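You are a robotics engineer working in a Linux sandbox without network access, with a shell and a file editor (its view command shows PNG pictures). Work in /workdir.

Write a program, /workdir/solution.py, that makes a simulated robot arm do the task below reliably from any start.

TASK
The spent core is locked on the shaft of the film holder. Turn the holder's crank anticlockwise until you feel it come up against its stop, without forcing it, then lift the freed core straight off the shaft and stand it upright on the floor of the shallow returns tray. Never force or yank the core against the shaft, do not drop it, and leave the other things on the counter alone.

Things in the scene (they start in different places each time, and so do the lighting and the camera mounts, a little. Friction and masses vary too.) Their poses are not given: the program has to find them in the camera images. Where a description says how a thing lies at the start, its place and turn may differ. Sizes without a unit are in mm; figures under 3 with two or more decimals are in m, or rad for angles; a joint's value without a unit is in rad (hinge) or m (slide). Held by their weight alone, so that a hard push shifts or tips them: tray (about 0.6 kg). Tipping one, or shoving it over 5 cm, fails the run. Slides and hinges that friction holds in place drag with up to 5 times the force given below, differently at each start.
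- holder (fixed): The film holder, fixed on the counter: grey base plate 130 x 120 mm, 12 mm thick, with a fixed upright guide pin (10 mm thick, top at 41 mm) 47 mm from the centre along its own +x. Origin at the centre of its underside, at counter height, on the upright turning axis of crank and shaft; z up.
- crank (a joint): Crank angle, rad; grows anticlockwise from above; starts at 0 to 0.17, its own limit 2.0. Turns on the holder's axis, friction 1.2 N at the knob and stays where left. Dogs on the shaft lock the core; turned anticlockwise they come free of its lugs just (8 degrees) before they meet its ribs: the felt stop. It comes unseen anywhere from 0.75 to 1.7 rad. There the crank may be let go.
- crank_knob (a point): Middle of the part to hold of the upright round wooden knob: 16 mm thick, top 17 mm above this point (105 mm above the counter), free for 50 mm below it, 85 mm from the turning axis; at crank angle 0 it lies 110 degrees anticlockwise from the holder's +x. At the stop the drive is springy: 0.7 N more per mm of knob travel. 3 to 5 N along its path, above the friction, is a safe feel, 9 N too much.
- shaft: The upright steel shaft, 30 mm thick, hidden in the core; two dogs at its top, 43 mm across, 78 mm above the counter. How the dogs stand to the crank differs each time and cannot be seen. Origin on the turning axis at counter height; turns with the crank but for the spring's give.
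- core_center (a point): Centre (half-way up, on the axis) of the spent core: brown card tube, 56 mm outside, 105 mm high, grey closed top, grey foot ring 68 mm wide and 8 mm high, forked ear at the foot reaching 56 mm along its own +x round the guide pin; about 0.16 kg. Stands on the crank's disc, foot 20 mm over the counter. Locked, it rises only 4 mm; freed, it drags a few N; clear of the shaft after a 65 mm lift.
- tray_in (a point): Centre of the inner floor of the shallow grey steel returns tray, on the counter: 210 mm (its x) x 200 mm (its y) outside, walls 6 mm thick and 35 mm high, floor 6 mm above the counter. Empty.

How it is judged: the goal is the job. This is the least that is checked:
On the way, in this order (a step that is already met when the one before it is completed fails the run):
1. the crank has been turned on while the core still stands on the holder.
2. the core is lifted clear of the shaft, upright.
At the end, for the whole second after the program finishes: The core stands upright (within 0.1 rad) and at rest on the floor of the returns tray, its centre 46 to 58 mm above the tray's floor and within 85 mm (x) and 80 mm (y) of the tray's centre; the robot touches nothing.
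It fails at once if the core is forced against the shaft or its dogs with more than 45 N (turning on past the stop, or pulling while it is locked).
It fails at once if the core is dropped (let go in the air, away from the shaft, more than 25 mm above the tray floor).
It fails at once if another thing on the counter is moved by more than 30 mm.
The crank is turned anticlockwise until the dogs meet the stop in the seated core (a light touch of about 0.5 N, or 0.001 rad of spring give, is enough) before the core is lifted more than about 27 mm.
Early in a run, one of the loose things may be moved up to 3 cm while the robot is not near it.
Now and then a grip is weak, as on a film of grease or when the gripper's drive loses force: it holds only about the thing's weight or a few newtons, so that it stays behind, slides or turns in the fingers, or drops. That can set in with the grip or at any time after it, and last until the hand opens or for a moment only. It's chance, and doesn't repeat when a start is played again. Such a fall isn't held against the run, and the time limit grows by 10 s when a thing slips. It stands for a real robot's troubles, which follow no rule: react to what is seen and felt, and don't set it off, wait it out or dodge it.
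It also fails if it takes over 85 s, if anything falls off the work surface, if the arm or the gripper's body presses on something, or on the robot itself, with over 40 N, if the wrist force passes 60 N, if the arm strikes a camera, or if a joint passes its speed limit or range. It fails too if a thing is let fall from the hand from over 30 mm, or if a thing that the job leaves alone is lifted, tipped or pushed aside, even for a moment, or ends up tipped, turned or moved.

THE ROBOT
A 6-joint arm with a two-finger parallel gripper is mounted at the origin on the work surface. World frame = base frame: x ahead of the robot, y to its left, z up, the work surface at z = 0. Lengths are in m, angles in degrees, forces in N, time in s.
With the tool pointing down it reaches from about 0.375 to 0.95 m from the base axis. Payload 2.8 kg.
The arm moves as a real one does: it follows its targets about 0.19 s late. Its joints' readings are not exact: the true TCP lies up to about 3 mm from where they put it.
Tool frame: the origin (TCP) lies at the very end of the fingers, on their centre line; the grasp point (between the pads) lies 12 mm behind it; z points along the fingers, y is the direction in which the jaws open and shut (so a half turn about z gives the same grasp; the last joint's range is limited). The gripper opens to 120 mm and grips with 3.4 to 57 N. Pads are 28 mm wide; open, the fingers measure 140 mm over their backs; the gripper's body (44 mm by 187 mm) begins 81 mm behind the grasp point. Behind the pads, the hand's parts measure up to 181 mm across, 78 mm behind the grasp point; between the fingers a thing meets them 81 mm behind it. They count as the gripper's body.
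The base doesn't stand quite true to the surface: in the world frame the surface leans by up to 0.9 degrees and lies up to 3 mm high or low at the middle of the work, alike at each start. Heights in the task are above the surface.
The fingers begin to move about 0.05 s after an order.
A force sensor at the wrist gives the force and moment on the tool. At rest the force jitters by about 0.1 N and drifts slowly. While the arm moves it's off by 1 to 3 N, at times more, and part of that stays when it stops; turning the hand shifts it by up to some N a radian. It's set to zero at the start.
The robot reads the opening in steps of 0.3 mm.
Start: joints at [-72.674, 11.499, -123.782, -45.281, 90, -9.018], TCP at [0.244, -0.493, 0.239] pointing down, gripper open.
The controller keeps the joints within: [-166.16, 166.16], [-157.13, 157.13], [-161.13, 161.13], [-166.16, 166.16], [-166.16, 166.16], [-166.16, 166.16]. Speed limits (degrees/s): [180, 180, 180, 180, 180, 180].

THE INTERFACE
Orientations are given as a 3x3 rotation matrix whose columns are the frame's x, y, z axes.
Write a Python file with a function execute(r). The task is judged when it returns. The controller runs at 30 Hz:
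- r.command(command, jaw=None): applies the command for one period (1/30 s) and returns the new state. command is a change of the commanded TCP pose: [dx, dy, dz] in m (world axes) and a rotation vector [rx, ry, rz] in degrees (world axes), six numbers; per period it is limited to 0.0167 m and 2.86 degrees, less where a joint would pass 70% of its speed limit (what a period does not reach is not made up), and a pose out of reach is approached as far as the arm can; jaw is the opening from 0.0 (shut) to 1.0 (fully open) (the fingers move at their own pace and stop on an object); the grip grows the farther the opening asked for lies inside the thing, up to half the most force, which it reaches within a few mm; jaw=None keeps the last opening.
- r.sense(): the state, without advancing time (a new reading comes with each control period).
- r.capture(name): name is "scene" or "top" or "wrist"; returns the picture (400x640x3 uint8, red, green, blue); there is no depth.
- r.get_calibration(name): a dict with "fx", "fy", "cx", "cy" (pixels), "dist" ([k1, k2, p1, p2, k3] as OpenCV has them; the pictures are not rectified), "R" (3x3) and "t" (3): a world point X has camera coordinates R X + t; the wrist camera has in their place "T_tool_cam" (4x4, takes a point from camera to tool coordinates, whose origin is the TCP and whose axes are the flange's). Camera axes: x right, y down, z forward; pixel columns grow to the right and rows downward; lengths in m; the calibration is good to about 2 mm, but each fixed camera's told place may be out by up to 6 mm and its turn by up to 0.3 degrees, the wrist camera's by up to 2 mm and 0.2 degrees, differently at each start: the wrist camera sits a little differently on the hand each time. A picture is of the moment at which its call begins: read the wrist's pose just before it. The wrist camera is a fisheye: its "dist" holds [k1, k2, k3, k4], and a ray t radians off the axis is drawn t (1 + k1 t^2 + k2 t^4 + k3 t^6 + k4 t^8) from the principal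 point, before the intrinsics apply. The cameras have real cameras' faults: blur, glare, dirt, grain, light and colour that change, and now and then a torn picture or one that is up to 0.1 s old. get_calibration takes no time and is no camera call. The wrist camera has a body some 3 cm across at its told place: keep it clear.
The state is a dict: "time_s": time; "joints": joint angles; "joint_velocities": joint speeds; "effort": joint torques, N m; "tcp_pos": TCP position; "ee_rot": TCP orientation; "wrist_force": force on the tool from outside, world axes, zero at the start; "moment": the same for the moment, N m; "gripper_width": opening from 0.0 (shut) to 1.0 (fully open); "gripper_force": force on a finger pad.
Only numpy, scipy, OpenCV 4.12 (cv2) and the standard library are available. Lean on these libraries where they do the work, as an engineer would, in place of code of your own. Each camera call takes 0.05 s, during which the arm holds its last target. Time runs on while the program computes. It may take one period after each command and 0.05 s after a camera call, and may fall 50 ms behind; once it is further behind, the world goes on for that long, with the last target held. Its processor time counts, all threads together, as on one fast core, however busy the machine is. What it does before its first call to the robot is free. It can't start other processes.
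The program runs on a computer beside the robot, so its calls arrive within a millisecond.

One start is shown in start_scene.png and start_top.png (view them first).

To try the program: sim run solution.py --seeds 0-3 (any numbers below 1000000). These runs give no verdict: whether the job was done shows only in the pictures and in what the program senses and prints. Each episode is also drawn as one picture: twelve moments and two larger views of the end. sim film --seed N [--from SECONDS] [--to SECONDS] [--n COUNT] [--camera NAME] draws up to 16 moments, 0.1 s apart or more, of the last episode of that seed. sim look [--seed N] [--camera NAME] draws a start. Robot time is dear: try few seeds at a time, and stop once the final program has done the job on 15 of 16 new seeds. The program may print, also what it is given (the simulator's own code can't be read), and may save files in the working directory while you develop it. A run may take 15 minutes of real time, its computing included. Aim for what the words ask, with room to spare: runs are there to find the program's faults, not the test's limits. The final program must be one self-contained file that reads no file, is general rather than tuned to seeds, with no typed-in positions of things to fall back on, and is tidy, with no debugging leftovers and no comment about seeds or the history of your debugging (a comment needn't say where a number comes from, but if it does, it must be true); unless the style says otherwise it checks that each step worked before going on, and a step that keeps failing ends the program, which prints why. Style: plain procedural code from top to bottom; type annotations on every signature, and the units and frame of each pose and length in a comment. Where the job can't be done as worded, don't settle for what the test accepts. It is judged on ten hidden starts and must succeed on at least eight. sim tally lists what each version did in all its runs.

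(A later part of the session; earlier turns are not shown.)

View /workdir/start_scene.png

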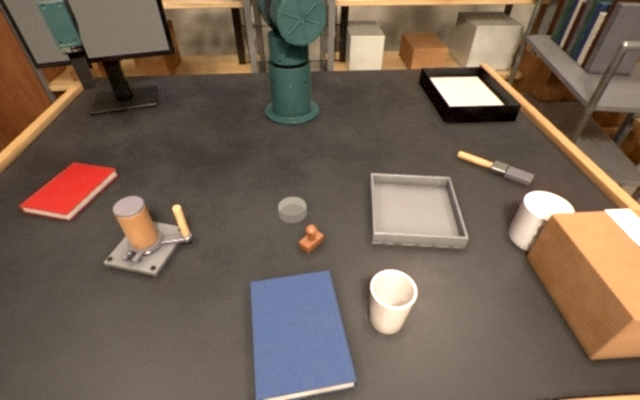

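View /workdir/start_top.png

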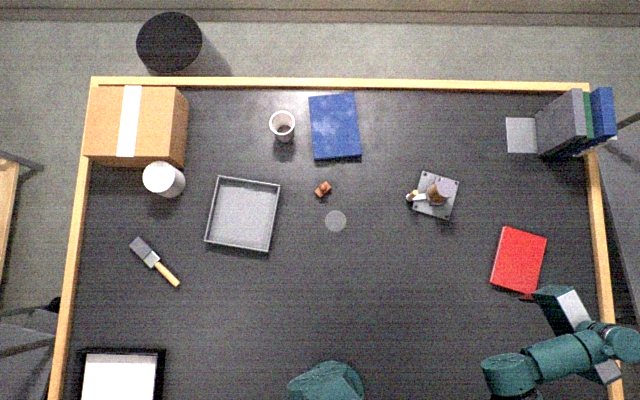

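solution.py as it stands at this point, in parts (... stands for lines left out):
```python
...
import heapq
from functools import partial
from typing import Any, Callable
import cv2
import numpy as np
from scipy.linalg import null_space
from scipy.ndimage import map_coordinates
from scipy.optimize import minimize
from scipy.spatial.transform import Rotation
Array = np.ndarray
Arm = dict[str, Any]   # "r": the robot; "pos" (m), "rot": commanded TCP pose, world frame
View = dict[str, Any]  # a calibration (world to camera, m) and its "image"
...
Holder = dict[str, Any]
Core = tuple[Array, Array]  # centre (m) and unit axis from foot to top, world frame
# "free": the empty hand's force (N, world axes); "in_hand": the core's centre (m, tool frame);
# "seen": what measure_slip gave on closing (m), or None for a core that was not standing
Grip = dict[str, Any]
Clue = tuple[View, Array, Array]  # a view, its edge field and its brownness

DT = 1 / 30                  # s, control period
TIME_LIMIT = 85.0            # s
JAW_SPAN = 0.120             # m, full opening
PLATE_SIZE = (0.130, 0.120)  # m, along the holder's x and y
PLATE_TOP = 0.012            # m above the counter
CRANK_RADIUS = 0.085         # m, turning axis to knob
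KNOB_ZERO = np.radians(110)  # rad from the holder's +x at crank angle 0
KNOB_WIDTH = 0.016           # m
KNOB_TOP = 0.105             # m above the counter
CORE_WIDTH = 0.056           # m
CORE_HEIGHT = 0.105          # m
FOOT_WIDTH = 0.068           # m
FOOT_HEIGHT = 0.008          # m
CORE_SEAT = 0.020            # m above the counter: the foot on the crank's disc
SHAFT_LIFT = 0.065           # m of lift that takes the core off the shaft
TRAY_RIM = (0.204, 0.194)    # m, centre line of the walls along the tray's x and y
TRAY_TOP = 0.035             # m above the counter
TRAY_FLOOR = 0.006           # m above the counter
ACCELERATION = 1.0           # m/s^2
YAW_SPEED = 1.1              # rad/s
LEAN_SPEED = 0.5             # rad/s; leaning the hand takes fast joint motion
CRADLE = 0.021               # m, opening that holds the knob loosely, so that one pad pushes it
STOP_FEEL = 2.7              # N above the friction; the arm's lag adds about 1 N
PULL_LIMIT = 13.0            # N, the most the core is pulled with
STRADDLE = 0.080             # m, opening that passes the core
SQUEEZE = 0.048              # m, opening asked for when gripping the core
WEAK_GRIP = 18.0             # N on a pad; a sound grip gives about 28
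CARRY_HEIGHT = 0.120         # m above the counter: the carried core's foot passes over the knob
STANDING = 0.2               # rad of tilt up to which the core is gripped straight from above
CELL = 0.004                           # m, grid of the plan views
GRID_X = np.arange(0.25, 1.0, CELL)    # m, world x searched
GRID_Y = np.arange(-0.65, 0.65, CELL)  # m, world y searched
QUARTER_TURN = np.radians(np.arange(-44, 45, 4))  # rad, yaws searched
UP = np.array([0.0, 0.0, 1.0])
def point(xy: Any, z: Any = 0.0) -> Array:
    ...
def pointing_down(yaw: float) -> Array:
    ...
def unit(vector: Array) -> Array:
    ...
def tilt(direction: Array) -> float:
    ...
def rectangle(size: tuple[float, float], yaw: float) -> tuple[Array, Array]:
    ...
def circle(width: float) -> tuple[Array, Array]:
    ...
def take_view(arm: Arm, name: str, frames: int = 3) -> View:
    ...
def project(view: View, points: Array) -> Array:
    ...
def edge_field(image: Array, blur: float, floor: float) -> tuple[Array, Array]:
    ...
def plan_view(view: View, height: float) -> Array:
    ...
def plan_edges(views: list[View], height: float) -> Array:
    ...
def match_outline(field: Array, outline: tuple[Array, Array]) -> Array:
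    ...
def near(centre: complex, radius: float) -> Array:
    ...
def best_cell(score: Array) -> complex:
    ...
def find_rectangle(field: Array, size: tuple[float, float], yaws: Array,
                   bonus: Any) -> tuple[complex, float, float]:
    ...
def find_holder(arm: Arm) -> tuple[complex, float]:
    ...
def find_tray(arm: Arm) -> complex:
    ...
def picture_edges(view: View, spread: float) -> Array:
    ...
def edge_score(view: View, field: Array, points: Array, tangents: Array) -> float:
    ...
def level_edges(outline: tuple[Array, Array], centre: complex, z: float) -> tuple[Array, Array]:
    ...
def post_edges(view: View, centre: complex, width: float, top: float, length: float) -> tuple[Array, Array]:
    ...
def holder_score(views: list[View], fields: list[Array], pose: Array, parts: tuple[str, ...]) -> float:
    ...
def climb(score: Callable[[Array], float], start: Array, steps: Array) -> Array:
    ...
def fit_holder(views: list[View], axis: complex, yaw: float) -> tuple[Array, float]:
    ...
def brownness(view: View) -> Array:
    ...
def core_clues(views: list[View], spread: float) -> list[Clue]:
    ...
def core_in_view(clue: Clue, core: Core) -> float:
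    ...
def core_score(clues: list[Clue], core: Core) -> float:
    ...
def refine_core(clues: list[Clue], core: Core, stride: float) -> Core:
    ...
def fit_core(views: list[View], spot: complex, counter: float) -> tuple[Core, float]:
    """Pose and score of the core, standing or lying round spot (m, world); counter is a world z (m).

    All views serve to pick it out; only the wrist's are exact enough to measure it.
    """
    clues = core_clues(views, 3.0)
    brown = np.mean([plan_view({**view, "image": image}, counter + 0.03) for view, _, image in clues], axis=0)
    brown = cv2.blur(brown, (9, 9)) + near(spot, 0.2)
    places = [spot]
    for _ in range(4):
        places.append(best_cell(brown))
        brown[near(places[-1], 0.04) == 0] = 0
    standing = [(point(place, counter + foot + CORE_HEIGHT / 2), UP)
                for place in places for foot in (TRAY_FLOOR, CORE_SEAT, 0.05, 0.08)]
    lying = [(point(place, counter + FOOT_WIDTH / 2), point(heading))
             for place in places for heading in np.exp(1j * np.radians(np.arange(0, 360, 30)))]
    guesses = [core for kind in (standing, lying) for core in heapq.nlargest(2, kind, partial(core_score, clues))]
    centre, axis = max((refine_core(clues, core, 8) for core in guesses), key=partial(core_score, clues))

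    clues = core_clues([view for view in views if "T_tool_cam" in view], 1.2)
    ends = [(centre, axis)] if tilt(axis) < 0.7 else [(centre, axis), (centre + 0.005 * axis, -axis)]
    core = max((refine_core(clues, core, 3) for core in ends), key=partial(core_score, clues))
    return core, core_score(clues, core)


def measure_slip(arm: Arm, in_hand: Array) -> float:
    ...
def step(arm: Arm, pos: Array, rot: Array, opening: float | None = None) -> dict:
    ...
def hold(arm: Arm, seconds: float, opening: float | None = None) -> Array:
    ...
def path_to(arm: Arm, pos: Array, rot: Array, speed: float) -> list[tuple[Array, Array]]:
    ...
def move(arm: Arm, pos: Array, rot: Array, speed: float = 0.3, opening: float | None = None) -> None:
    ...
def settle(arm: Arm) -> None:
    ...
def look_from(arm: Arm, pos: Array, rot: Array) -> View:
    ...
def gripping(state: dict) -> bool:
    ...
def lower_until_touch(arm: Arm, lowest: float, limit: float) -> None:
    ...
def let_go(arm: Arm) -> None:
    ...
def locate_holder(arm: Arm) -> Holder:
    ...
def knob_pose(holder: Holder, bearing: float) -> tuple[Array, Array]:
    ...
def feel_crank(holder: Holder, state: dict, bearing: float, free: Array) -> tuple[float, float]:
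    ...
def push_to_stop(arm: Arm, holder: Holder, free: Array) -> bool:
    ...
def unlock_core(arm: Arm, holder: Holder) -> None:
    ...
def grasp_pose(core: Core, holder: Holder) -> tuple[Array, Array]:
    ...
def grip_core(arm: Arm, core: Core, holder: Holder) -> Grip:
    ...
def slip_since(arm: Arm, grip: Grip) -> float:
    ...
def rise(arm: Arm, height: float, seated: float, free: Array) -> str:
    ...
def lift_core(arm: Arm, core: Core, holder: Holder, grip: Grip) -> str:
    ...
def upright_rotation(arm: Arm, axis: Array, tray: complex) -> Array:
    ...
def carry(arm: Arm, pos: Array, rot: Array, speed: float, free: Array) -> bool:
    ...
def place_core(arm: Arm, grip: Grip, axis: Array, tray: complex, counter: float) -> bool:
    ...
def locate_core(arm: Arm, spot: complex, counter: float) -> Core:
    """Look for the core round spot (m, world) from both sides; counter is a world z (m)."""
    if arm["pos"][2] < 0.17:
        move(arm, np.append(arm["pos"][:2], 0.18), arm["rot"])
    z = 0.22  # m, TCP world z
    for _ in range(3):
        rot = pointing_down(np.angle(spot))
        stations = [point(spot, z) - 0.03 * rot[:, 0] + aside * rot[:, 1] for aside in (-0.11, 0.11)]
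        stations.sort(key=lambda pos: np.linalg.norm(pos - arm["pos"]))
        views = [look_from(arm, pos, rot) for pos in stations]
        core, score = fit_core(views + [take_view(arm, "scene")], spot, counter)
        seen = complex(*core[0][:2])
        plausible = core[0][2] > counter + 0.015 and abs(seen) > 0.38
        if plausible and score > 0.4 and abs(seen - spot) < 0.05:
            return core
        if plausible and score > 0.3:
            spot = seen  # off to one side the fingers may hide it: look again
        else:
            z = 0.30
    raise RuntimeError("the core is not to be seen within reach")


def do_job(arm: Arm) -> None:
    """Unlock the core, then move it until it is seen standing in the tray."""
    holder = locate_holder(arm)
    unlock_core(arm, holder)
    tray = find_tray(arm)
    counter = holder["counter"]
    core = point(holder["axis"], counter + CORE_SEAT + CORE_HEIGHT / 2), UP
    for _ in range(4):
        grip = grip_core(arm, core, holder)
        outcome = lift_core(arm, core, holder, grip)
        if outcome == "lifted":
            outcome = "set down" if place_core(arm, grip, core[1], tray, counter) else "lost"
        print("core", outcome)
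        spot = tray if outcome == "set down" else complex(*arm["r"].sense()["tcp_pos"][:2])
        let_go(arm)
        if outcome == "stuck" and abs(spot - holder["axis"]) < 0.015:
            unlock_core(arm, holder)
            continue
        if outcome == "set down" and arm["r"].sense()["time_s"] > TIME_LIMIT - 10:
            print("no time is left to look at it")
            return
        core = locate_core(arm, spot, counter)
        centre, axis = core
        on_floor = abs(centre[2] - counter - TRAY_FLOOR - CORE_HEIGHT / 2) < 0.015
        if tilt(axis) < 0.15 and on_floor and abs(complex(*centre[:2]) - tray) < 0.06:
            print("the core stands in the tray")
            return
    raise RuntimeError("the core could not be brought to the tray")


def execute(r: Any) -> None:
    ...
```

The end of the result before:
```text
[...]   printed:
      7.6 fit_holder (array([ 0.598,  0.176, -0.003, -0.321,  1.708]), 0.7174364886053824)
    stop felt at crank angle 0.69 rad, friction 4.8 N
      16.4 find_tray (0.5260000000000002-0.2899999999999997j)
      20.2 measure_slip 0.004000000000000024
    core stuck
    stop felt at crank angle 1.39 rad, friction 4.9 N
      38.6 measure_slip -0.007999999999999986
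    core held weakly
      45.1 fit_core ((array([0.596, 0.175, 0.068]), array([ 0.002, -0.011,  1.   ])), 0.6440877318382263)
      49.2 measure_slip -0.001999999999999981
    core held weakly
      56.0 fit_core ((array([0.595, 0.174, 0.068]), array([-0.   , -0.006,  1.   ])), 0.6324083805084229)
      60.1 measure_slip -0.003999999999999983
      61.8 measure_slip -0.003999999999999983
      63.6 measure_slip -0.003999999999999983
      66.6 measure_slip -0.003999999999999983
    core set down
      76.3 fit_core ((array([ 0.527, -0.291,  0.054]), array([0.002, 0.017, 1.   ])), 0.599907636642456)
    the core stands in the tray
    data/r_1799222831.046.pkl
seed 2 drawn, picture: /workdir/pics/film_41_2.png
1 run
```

```bash
cd /workdir; python3 - <<'E'
import pickle,numpy as np
np.set_printoptions(precision=1,suppress=True,linewidth=200)
L=pickle.load(open('data/r_1799222831.046.pkl','rb'))
print([(n,round(t,1)) for n,t in L['m']])
for a,b in((37.7,40.2),(48.3,51),(59.2,60.6)):
  for s in [s for s in L['s'] if a<s['time_s']<b][::3]: print('%.2f'%s['time_s'],s['tcp_pos']*1e3,s['wrist_force'],'%.1f %.1f'%(s['gripper_force'],s['gripper_width']*120))
  print()
E
```

```text
[('fit_holder', 7.4), ('push_to_stop', 10.2), ('find_tray', 15.9), ('grip_core', 16.4), ('measure_slip', 20.1), ('lift_core', 20.2), ('lower_until_touch', 20.9), ('let_go', 21.5), ('push_to_stop', 25.4), ('grip_core', 34.7), ('measure_slip', 38.4), ('lift_core', 38.6), ('lower_until_touch', 38.6), ('let_go', 38.6), ('fit_core', 44.4), ('grip_core', 45.1), ('measure_slip', 49.0), ('lift_core', 49.2), ('lower_until_touch', 49.3), ('let_go', 49.5), ('fit_core', 55.3), ('grip_core', 56.0), ('measure_slip', 60.0), ('lift_core', 60.1), ('measure_slip', 61.7), ('measure_slip', 63.5), ('place_core', 63.6), ('measure_slip', 66.4), ('lower_until_touch', 68.3), ('let_go', 69.7), ('fit_core', 75.5)]
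37.71 [597.8 176.3  67. ] [0.1 0.2 0.3] 0.0 66.2
37.81 [597.8 176.3  67.1] [ 0.1  0.1 -0. ] 0.0 63.0
37.91 [597.8 175.9  67. ] [-0.  -1.   0.5] 0.6 59.9
38.01 [598.  175.3  67.1] [ 0.6 -2.9  1.2] 1.3 57.0
38.11 [598.  175.3  67.1] [ 0.7 -2.9  0.4] 28.5 56.1
38.21 [598.  175.3  67.1] [ 0.5 -2.4  0.5] 28.5 56.1
38.31 [598.  175.3  67.1] [ 0.5 -2.7  0.5] 28.5 56.1
38.41 [598.  175.3  67.1] [ 0.3 -3.1  0.6] 28.5 56.1
38.66 [598.  175.4  67.1] [ 0.2 -4.1  0.7] 14.0 56.1
38.76 [597.4 178.3  67.1] [-0.7  1.3 -0.3] 0.0 69.6
38.86 [597.6 177.5  67.1] [-0.1 -0.2 -0.1] 0.0 78.9
38.96 [597.6 177.5  67. ] [ 0.3 -0.6  0.1] 0.0 79.7
39.06 [597.5 178.   67.1] [-0.4  0.4  0.3] 0.0 80.0
39.16 [597.6 177.4  67. ] [-0.   0.2 -0. ] 0.0 80.0
39.26 [597.3 176.8  66.9] [-0.2  0.2 -0.3] 0.0 80.0
39.36 [597.  176.8  70.1] [ 0.4 -0.1  0.1] 0.0 80.0
39.46 [597.8 176.6  79.7] [ 1.2 -0.4 -0.1] 0.0 80.0
39.56 [598.3 176.6  93.8] [-0.1  0.6 -0.8] 0.0 80.0
39.66 [597.7 176.6 109.3] [ 0.7 -1.1 -0.1] 0.0 80.0
39.76 [596.4 176.4 124. ] [0.4 1.3 0.1] 0.0 80.0
39.86 [594.8 176.2 135.5] [-0.5  0.1 -0.2] 0.0 80.0
39.96 [595.8 176.2 143.1] [-0.4  0.5  1.7] 0.0 80.0
40.06 [595.6 176.1 147.6] [-0.8 -0.2  0. ] 0.0 80.0
40.16 [596.2 176.2 155.5] [-0.1 -0.8 -0.5] 0.0 80.0

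48.33 [595.9 175.1  65.6] [0.2 0.2 0.2] 0.0 66.2
48.42 [595.9 175.2  65.7] [0.2 0.1 0.2] 0.0 63.0
48.52 [595.9 175.1  65.7] [0.4 0.1 0.3] 0.0 59.9
48.62 [595.9 175.2  65.7] [ 0.   0.2 -0.2] 0.3 56.7
48.73 [595.9 175.2  65.7] [ 0.1  0.6 -0.2] 28.5 55.8
48.83 [595.8 175.2  65.6] [0.1 0.4 0. ] 28.5 55.8
48.92 [595.9 175.2  65.7] [ 0.   0.4 -0.3] 28.5 55.8
49.02 [595.8 175.2  65.7] [ 0.3  0.4 -0.2] 28.5 55.8
49.27 [595.8 175.2  65.7] [ 0.5  0.3 -0.5] 28.5 55.8
49.38 [595.6 174.7  65.8] [ 0.2 -0.7 -1.1] 14.5 56.1
49.48 [595.7 174.6  66.4] [-0.5 -1.4 -1.4] 13.9 56.1
49.58 [595.7 174.9  66.5] [ 1.1 -0.5  0.4] 0.0 57.3
49.67 [595.9 175.1  66.7] [0.1 0.5 0.1] 0.0 74.8
49.77 [595.8 175.3  66.7] [0.1 0.7 0.2] 0.0 79.4
49.88 [595.8 175.1  66.5] [-0.   0.2 -0.2] 0.0 80.0
49.98 [595.9 175.1  66.7] [ 0.1 -0.   0.3] 0.0 80.0
50.08 [595.8 175.2  66.6] [-0.2  0.2 -0. ] 0.0 80.0
50.17 [595.9 175.2  66.7] [ 0.   0.  -0.2] 0.0 80.0
50.27 [595.3 174.9  68.6] [-0.2 -0.6 -0.9] 0.0 80.0
50.38 [596.2 175.2  80.3] [-0.5 -0.5  1.1] 0.0 80.0
50.48 [596.8 175.3  96. ] [ 0.5  1.4 -0.3] 0.0 80.0
50.58 [596.7 175.3 112. ] [0.8 0.1 0.5] 0.0 80.0
50.67 [597.3 175.4 127.4] [-0.1 -1.9  0.1] 0.0 80.0
50.77 [597.4 175.4 138.6] [-0.2  0.8  0.6] 0.0 80.0
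50.88 [596.5 175.2 143.7] [ 0.2  0.1 -0.8] 0.0 80.0
50.98 [595.3 175.  148.9] [ 0.2 -0.7 -0.7] 0.0 80.0

59.23 [595.4 174.2  66.1] [-0.1 -0.  -0. ] 0.0 67.1
59.33 [595.3 174.1  66.1] [ 0.1 -0.   0.2] 0.0 64.2
59.42 [595.3 174.1  66.2] [-0.1  0.1 -0.1] 0.0 61.0
59.52 [595.3 174.1  66.2] [-0.3  0.1  0.3] 0.0 57.8
59.62 [595.3 174.3  66.2] [ 0.2  0.4 -0.1] 28.5 55.8
59.73 [595.3 174.3  66.2] [ 0.1  0.6 -0.1] 28.5 55.8
59.83 [595.3 174.3  66.2] [ 0.   0.4 -0. ] 28.5 55.8
59.92 [595.3 174.3  66.2] [ 0.2  0.5 -0.2] 28.5 55.8
60.17 [595.3 174.2  66.1] [ 0.   0.7 -0.1] 28.5 55.8
60.27 [595.1 174.2  66.2] [ 1.2  0.6 -2. ] 28.5 55.8
60.38 [595.1 174.3  66.9] [ 1.3  0.6 -2. ] 28.5 55.8
60.48 [595.2 174.2  68. ] [ 0.9  0.6 -2.1] 28.5 55.8
60.58 [595.2 174.2  69. ] [ 1.   0.3 -2.1] 28.5 55.8
```

```bash
cd /workdir; python3 - <<'E'
def rep(s,a,b):
    assert s.count(a)==1,a
    return s.replace(a,b)
h=open('head.py').read(); t=open('tail.py').read()
t=rep(t,"    for _ in range(4):\n        grip","    for _ in range(5):\n        grip")
t=rep(t,'''        if outcome == "set down" and arm''','''        if outcome in ("slipped", "held weakly") and tilt(core[1]) < STANDING:
            continue  # it is back where it stood
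        if outcome == "set down" and arm''')
t=rep(t,'''        plausible = core[0][2] > counter + 0.015 and abs(seen) > 0.38
''','''        plausible = core[0][2] > counter + 0.015
        if plausible and score > 0.5 and abs(seen) < MIN_REACH:
            raise RuntimeError("the core lies too near the base to be reached")
''').replace("not to be seen within reach","not to be seen")
h=rep(h,"JAW_SPAN =","MIN_REACH = 0.375            # m from the base axis, tool pointing down\nJAW_SPAN =")
open('head.py','w').write(h); open('tail.py','w').write(t)
E
cat head.py tail.py > solution.py; sed -n '1,75p;355,700p' solution.py; awk 'length>115' solution.py
```

```text
"""Free the spent core with the holder's crank and stand it in the returns tray.

Unless a comment says otherwise, lengths are in m, angles in rad and forces in N,
and poses are in the world frame. A complex number x + iy is a point or a
direction in the horizontal plane. Heights of things are above the counter.
"""
import heapq
from functools import partial
from typing import Any, Callable

import cv2
import numpy as np
from scipy.linalg import null_space
from scipy.ndimage import map_coordinates
from scipy.optimize import minimize
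from scipy.spatial.transform import Rotation

Array = np.ndarray
Arm = dict[str, Any]   # "r": the robot; "pos" (m), "rot": commanded TCP pose, world frame
View = dict[str, Any]  # a calibration (world to camera, m) and its "image"
# "axis": turning axis (m, world); "counter": world z of the counter there (m); "zero", "knob":
# the knob's bearing at crank angle 0 and now (rad from world x); "efforts": pushes felt (N)
Holder = dict[str, Any]
Core = tuple[Array, Array]  # centre (m) and unit axis from foot to top, world frame
# "free": the empty hand's force (N, world axes); "in_hand": the core's centre (m, tool frame);
# "seen": what measure_slip gave on closing (m), or None for a core that was not standing
Grip = dict[str, Any]
Clue = tuple[View, Array, Array]  # a view, its edge field and its brownness

DT = 1 / 30                  # s, control period
TIME_LIMIT = 85.0            # s
MIN_REACH = 0.375            # m from the base axis, tool pointing down
JAW_SPAN = 0.120             # m, full opening
PLATE_SIZE = (0.130, 0.120)  # m, along the holder's x and y
PLATE_TOP = 0.012            # m above the counter
CRANK_RADIUS = 0.085         # m, turning axis to knob
KNOB_ZERO = np.radians(110)  # rad from the holder's +x at crank angle 0
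KNOB_WIDTH = 0.016           # m
KNOB_TOP = 0.105             # m above the counter
CORE_WIDTH = 0.056           # m
CORE_HEIGHT = 0.105          # m
FOOT_WIDTH = 0.068           # m
FOOT_HEIGHT = 0.008          # m
CORE_SEAT = 0.020            # m above the counter: the foot on the crank's disc
SHAFT_LIFT = 0.065           # m of lift that takes the core off the shaft
TRAY_RIM = (0.204, 0.194)    # m, centre line of the walls along the tray's x and y
TRAY_TOP = 0.035             # m above the counter
TRAY_FLOOR = 0.006           # m above the counter

ACCELERATION = 1.0           # m/s^2
YAW_SPEED = 1.1              # rad/s
LEAN_SPEED = 0.5             # rad/s; leaning the hand takes fast joint motion
CRADLE = 0.021               # m, opening that holds the knob loosely, so that one pad pushes it
STOP_FEEL = 2.7              # N above the friction; the arm's lag adds about 1 N
PULL_LIMIT = 13.0            # N, the most the core is pulled with
STRADDLE = 0.080             # m, opening that passes the core
SQUEEZE = 0.048              # m, opening asked for when gripping the core
WEAK_GRIP = 18.0             # N on a pad; a sound grip gives about 28
CARRY_HEIGHT = 0.120         # m above the counter: the carried core's foot passes over the knob
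STANDING = 0.2               # rad of tilt up to which the core is gripped straight from above

CELL = 0.004                           # m, grid of the plan views
GRID_X = np.arange(0.25, 1.0, CELL)    # m, world x searched
GRID_Y = np.arange(-0.65, 0.65, CELL)  # m, world y searched
QUARTER_TURN = np.radians(np.arange(-44, 45, 4))  # rad, yaws searched
UP = np.array([0.0, 0.0, 1.0])


# ---------------------------------------------------------------- geometry

def point(xy: Any, z: Any = 0.0) -> Array:
    """Horizontal points xy at heights z as (..., 3) vectors; m, world frame."""
    return np.stack(np.broadcast_arrays(np.real(xy), np.imag(xy), z), axis=-1)


def measure_slip(arm: Arm, in_hand: Array) -> float:
    """How far (m) the upright core seems to be below in_hand, its centre in the tool frame (m)."""
    view = take_view(arm, "wrist")
    clues = core_clues([view], 2.0)
    centre = view["state"]["tcp_pos"] + view["state"]["ee_rot"] @ in_hand
    return max(np.arange(-0.022, 0.066, 0.002), key=lambda slip: core_score(clues, (centre - slip * UP, UP)))


# ---------------------------------------------------------------- motion

def step(arm: Arm, pos: Array, rot: Array, opening: float | None = None) -> dict:
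    """One period towards the TCP pose pos (m), rot (world frame); opening in m."""
    turn = Rotation.from_matrix(rot @ arm["rot"].T).as_rotvec(degrees=True)
    jaw = None if opening is None else opening / JAW_SPAN
    state = arm["r"].command(np.concatenate([pos - arm["pos"], turn]), jaw)
    arm["pos"], arm["rot"] = pos, rot
    return state


def hold(arm: Arm, seconds: float, opening: float | None = None) -> Array:
    """Keep the pose (opening in m); returns the wrist force at the end (N, world axes)."""
    forces = [step(arm, arm["pos"], arm["rot"], opening)["wrist_force"] for _ in range(round(seconds / DT))]
    return np.mean(forces[-6:], axis=0)


def path_to(arm: Arm, pos: Array, rot: Array, speed: float) -> list[tuple[Array, Array]]:
    """Smooth straight path of TCP poses (m, world frame), one a period, at up to speed (m/s)."""
    shift, turn = pos - arm["pos"], Rotation.from_matrix(rot @ arm["rot"].T).as_rotvec()
    seconds = max(1.5 * np.linalg.norm(shift) / speed, np.sqrt(6 * np.linalg.norm(shift) / ACCELERATION),
                  1.5 * abs(turn[2]) / YAW_SPEED, 1.5 * np.linalg.norm(turn[:2]) / LEAN_SPEED, 0.2)
    u = np.linspace(0, 1, int(seconds / DT) + 2)[1:]
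    return [(arm["pos"] + s * shift, Rotation.from_rotvec(s * turn).as_matrix() @ arm["rot"])
            for s in u * u * (3 - 2 * u)]


def move(arm: Arm, pos: Array, rot: Array, speed: float = 0.3, opening: float | None = None) -> None:
    """Go to a TCP pose (m, world frame) through free space; a collision ends the program."""
    free = arm["r"].sense()["wrist_force"]
    for pose in path_to(arm, pos, rot, speed):
        state = step(arm, *pose, opening)
        if np.linalg.norm(state["wrist_force"] - free) > 15:
            step(arm, state["tcp_pos"], arm["rot"])
            raise RuntimeError("the hand ran into something")


def settle(arm: Arm) -> None:
    """Let the arm come to rest after a move, and take its reading as the commanded pose."""
    hold(arm, 0.8)
    state = arm["r"].sense()
    arm.update(pos=state["tcp_pos"], rot=state["ee_rot"])


def look_from(arm: Arm, pos: Array, rot: Array) -> View:
    """Wrist view from a TCP pose (m, world frame), the hand wide open."""
    move(arm, pos, rot, opening=JAW_SPAN)
    settle(arm)
    return take_view(arm, "wrist")


def gripping(state: dict) -> bool:
    """Whether the core is between the pads."""
    return abs(state["gripper_width"] * JAW_SPAN - CORE_WIDTH) < 0.005


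def lower_until_touch(arm: Arm, lowest: float, limit: float) -> None:
    """Sink until the upward force passes limit (N, as the sensor reads) or TCP z is lowest (m, world)."""
    pushes = [-np.inf, -np.inf]
    while arm["pos"][2] > lowest and min(pushes[-2:]) < limit:
        pushes.append(step(arm, arm["pos"] - 0.012 * DT * UP, arm["rot"])["wrist_force"][2])


def let_go(arm: Arm) -> None:
    """Open the hand and draw it back along the fingers."""
    hold(arm, 0.5, STRADDLE)
    move(arm, arm["pos"] - 0.08 * arm["rot"][:, 2], arm["rot"], 0.2)


# ---------------------------------------------------------------- the crank

def locate_holder(arm: Arm) -> Holder:
    """Find the holder with the fixed cameras, then measure it with the wrist camera."""
    for _ in range(2):
        axis, yaw = find_holder(arm)
        bearing = yaw + KNOB_ZERO
        # TCP stations: m from the axis (towards the knob + i along its path) and world z.
        views = [look_from(arm, point(axis + offset * np.exp(1j * bearing), z), pointing_down(bearing - np.pi))
                 for offset, z in ((0.05 - 0.05j, 0.22), (0.05 + 0.06j, 0.19))]
        pose, score = fit_holder(views, axis, yaw)
        if score > 0.25:
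            return {"axis": complex(*pose[:2]), "counter": pose[2], "zero": pose[3] + KNOB_ZERO,
                    "knob": pose[4], "efforts": []}
        move(arm, point(0.8 * axis, 0.25), arm["rot"])
    raise RuntimeError("the wrist camera does not show the holder and its knob")


def knob_pose(holder: Holder, bearing: float) -> tuple[Array, Array]:
    """TCP pose (m, world frame) round the knob at a bearing (rad), the jaws along its path."""
    knob = holder["axis"] + CRANK_RADIUS * np.exp(1j * bearing)
    return point(knob, holder["counter"] + KNOB_TOP - 0.031), pointing_down(bearing - np.pi)


def feel_crank(holder: Holder, state: dict, bearing: float, free: Array) -> tuple[float, float]:
    """The hand's true bearing near the commanded one (rad) and its push along the knob's path (N).

    The pad force is the mean of two pads, of which one pushes. The pad's friction across the
    path also turns the crank, since it acts on the knob's surface and the pad is a little askew.
    """
    spoke = complex(*state["tcp_pos"][:2]) - holder["axis"]
    outward = -complex(*state["ee_rot"][:2, 0])
    askew = np.angle(outward / spoke)
    across = (complex(*(state["wrist_force"] - free)[:2]) / outward).real
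    effort = 2 * state["gripper_force"] * np.cos(askew) - across * (np.sin(askew) + KNOB_WIDTH / 2 / CRANK_RADIUS)
    return bearing + np.angle(spoke * np.exp(-1j * bearing)), effort


def push_to_stop(arm: Arm, holder: Holder, free: Array) -> bool:
    """Turn the cradled knob until the stop is felt, then back just far enough to unload the dogs."""
    bearing = touch = start = holder["knob"]  # rad: commanded, last at plain friction, first
    efforts = holder["efforts"]
    felt = False
    while not felt:
        speed = 0.025 if bearing - holder["zero"] < 0.55 else 0.012  # m/s; the stop lies past 0.75 rad
        bearing += speed * DT / CRANK_RADIUS
        state = step(arm, *knob_pose(holder, bearing))
        hand, effort = feel_crank(holder, state, bearing, free)
        opening = state["gripper_width"] * JAW_SPAN
        holder["knob"] = hand - (opening - KNOB_WIDTH) / 2 / CRANK_RADIUS
        if hand - holder["zero"] > 1.95:
            raise RuntimeError("no stop was felt over the crank's whole travel")
        blocked = abs((state["wrist_force"] - free) @ state["ee_rot"][:, 1]) > 14
        missed = not efforts and hand - start > 0.25
        if blocked or missed or opening > CRADLE + 0.006:
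            return False
        if state["gripper_force"] > 0.2:
            efforts.append(effort)
        excess = np.mean(efforts[-3:]) - np.median(efforts) if len(efforts) > 20 else 0.0
        if excess < 0.6:
            touch = hand
        felt = state["gripper_force"] > 0.2 and excess > STOP_FEEL

    rest = touch - (CRADLE - KNOB_WIDTH + 0.002) / CRANK_RADIUS
    hold(arm, 0.3)
    while hand > rest + 0.002 / CRANK_RADIUS and bearing > rest - 0.01 / CRANK_RADIUS:
        bearing -= 0.015 * DT / CRANK_RADIUS
        hand, _ = feel_crank(holder, step(arm, *knob_pose(holder, bearing)), bearing, free)
    hold(arm, 0.25)
    holder["knob"] = touch - 0.004 / CRANK_RADIUS
    print(f"stop felt at crank angle {touch - holder['zero']:.2f} rad, friction {np.median(efforts):.1f} N")
    return touch - holder["zero"] > 0.65


def unlock_core(arm: Arm, holder: Holder) -> None:
    """Turn the crank to its stop; ends with the hand above the knob, higher than the core."""
    for _ in range(3):
        pos, rot = knob_pose(holder, holder["knob"])
        move(arm, pos + 0.075 * UP, rot, opening=0.045)
        move(arm, pos, rot, 0.1)
        hold(arm, 0.4)
        free = hold(arm, 0.4, CRADLE)
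        stopped = push_to_stop(arm, holder, free)
        hold(arm, 0.3, 0.045)
        move(arm, arm["pos"] + 0.075 * UP, arm["rot"])
        if stopped:
            return
        print("the crank did not come to its stop; taking the knob again")
    raise RuntimeError("the crank could not be turned to its stop")


# ---------------------------------------------------------------- the core

def grasp_pose(core: Core, holder: Holder) -> tuple[Array, Array]:
    """TCP pose (m, world frame) with the pads just above the core's middle, coming from its top end."""
    centre, axis = core
    spot = complex(*centre[:2])
    standing = tilt(axis) < STANDING
    knob = holder["axis"] + CRANK_RADIUS * np.exp(1j * holder["knob"])
    heading = spot - knob if standing else complex(*axis[:2])
    yaw = np.angle(heading * np.sign((heading / spot).real))  # tool x away from the base
    lean = np.zeros(3) if standing else unit(np.cross(UP, axis)) * min(tilt(axis), 0.57)
    rot = Rotation.from_rotvec(lean).as_matrix() @ pointing_down(yaw)
    reach = 0.012 if standing else 0.006  # m past the axis; less keeps the fingers off the counter
    return centre + 0.010 * axis + reach * rot[:, 2], rot


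def grip_core(arm: Arm, core: Core, holder: Holder) -> Grip:
    """Go down round the core and close on it."""
    pos, rot = grasp_pose(core, holder)
    standing = tilt(core[1]) < STANDING
    move(arm, np.append(pos[:2], max(pos[2] + 0.08, holder["counter"] + 0.15)), rot, opening=STRADDLE)
    if standing:
        # Arriving from a little below leaves the joints' friction set for the lift.
        move(arm, pos - 0.006 * UP, rot, 0.1)
        move(arm, pos, rot, 0.03)
    else:
        settle(arm)
        move(arm, pos, rot, 0.1)
    free = hold(arm, 0.5, CORE_WIDTH + 0.012)
    for opening in np.linspace(CORE_WIDTH + 0.012, SQUEEZE, 20):
        step(arm, pos, rot, opening)
    hold(arm, 0.2)
    in_hand = rot.T @ (core[0] - pos)
    return {"free": free, "in_hand": in_hand, "seen": measure_slip(arm, in_hand) if standing else None}


def slip_since(arm: Arm, grip: Grip) -> float:
    """How far (m) the core has slid down since it was gripped; not measured if it was lying."""
    return 0.0 if grip["seen"] is None else measure_slip(arm, grip["in_hand"]) - grip["seen"]


def rise(arm: Arm, height: float, seated: float, free: Array) -> str:
    """Lift to TCP z = height, having gripped at z = seated (m, world); names any trouble that stops it."""
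    state = arm["r"].sense()
    while arm["pos"][2] < height:
        force = state["wrist_force"] - free
        risen = state["tcp_pos"][2] - seated
        if not gripping(state):
            return "lost"
        if force[2] < -PULL_LIMIT:
            return "stuck"
        if state["gripper_force"] < WEAK_GRIP and risen < SHAFT_LIFT - 0.02:
            return "held weakly"
        speed = 0.01 if risen < 0.007 else 0.04        # m/s; a locked core rises 4 mm
        give = np.clip(1e-5 * force[:2], -2e-4, 2e-4)  # m, yields to the shaft sideways
        state = step(arm, arm["pos"] + np.append(give, speed * DT), arm["rot"])
    return ""


def lift_core(arm: Arm, core: Core, holder: Holder, grip: Grip) -> str:
    """Lift the core straight to carrying height ("lifted"), or put it back and name the trouble."""
    seated = arm["pos"][2]
    needed = holder["counter"] + CARRY_HEIGHT + CORE_HEIGHT / 2 - core[0][2]
    lifted = slip = 0.0  # m: the core's rise, and its slide in the fingers
    trouble = ""
    while not trouble:
        stage = min(needed - lifted, 0.035) if lifted < 0.02 else needed - lifted
        trouble = rise(arm, arm["pos"][2] + stage, seated, grip["free"])
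        if not trouble:
            slip = slip_since(arm, grip)
            lifted = arm["pos"][2] - seated - slip
            if lifted > needed - 0.008:
                return "lifted"
            if slip > 0.012 and lifted < SHAFT_LIFT - 0.01:
                trouble = "slipped"
    if trouble != "lost":
        lower_until_touch(arm, seated + max(slip - 0.008, 0.0), grip["free"][2] + 5)
    return trouble


def upright_rotation(arm: Arm, axis: Array, tray: complex) -> Array:
    """Tool orientation (world frame) that stands a core gripped with this axis upright in the tray."""
    if tilt(axis) < STANDING:
        return arm["rot"]
    rot = Rotation.align_vectors([UP], [axis])[0].as_matrix() @ arm["rot"]
    # The hand now leans; it has room to do so sideways, with its jaws along the line to the base.
    swing = np.angle((tray / complex(*rot[:2, 1])) ** 2) / 2
    return Rotation.from_euler("z", swing).as_matrix() @ rot


def carry(arm: Arm, pos: Array, rot: Array, speed: float, free: Array) -> bool:
    """Take the core to a TCP pose (m, world frame); stops if it is lost (false) or meets something."""
    for pose in path_to(arm, pos, rot, speed):
        state = step(arm, *pose)
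        if not gripping(state):
            return False
        if np.linalg.norm(state["wrist_force"] - free) > 12:
            move(arm, state["tcp_pos"] + 0.005 * UP, arm["rot"])
            break
    return True


def place_core(arm: Arm, grip: Grip, axis: Array, tray: complex, counter: float) -> bool:
    """Stand the lifted core at tray (m, world; counter is a world z); false if it is lost on the way."""
    free = grip["free"]
    rot = upright_rotation(arm, axis, tray)
    standing = point(tray, counter + TRAY_FLOOR + CORE_HEIGHT / 2) - rot @ grip["in_hand"]
    if not carry(arm, np.append(standing[:2], arm["pos"][2]), rot, 0.25, free):
        return False
    if abs(complex(*(arm["pos"] - standing)[:2])) > 0.03:
        raise RuntimeError("the core met something on the way to the tray")
    slip = max(slip_since(arm, grip), 0.0)
    if not carry(arm, standing + (slip + 0.014) * UP, rot, 0.12, free):
        return False
    hanging = hold(arm, 0.4)[2]
    lower_until_touch(arm, standing[2] - 0.025, min(hanging, free[2]) + 2.5)
    return True


def locate_core(arm: Arm, spot: complex, counter: float) -> Core:
    """Look for the core round spot (m, world) from both sides; counter is a world z (m)."""
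    if arm["pos"][2] < 0.17:
        move(arm, np.append(arm["pos"][:2], 0.18), arm["rot"])
    z = 0.22  # m, TCP world z
    for _ in range(3):
        rot = pointing_down(np.angle(spot))
        stations = [point(spot, z) - 0.03 * rot[:, 0] + aside * rot[:, 1] for aside in (-0.11, 0.11)]
        stations.sort(key=lambda pos: np.linalg.norm(pos - arm["pos"]))
        views = [look_from(arm, pos, rot) for pos in stations]
        core, score = fit_core(views + [take_view(arm, "scene")], spot, counter)
        seen = complex(*core[0][:2])
        plausible = core[0][2] > counter + 0.015
        if plausible and score > 0.5 and abs(seen) < MIN_REACH:
            raise RuntimeError("the core lies too near the base to be reached")
        if plausible and score > 0.4 and abs(seen - spot) < 0.05:
            return core
        if plausible and score > 0.3:
            spot = seen  # off to one side the fingers may hide it: look again
        else:
            z = 0.30
    raise RuntimeError("the core is not to be seen")


def do_job(arm: Arm) -> None:
    """Unlock the core, then move it until it is seen standing in the tray."""
    holder = locate_holder(arm)
    unlock_core(arm, holder)
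    tray = find_tray(arm)
    counter = holder["counter"]
    core = point(holder["axis"], counter + CORE_SEAT + CORE_HEIGHT / 2), UP
    for _ in range(5):
        grip = grip_core(arm, core, holder)
        outcome = lift_core(arm, core, holder, grip)
        if outcome == "lifted":
            outcome = "set down" if place_core(arm, grip, core[1], tray, counter) else "lost"
        print("core", outcome)
        spot = tray if outcome == "set down" else complex(*arm["r"].sense()["tcp_pos"][:2])
        let_go(arm)
        if outcome == "stuck" and abs(spot - holder["axis"]) < 0.015:
            unlock_core(arm, holder)
            continue
        if outcome in ("slipped", "held weakly") and tilt(core[1]) < STANDING:
            continue  # it is back where it stood
        if outcome == "set down" and arm["r"].sense()["time_s"] > TIME_LIMIT - 10:
            print("no time is left to look at it")
            return
        core = locate_core(arm, spot, counter)
        centre, axis = core
        on_floor = abs(centre[2] - counter - TRAY_FLOOR - CORE_HEIGHT / 2) < 0.015
        if tilt(axis) < 0.15 and on_floor and abs(complex(*centre[:2]) - tray) < 0.06:
            print("the core stands in the tray")
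            return
    raise RuntimeError("the core could not be brought to the tray")


def execute(r: Any) -> None:
    """Do the job with robot r, or print why it had to be given up."""
    state = r.sense()
```

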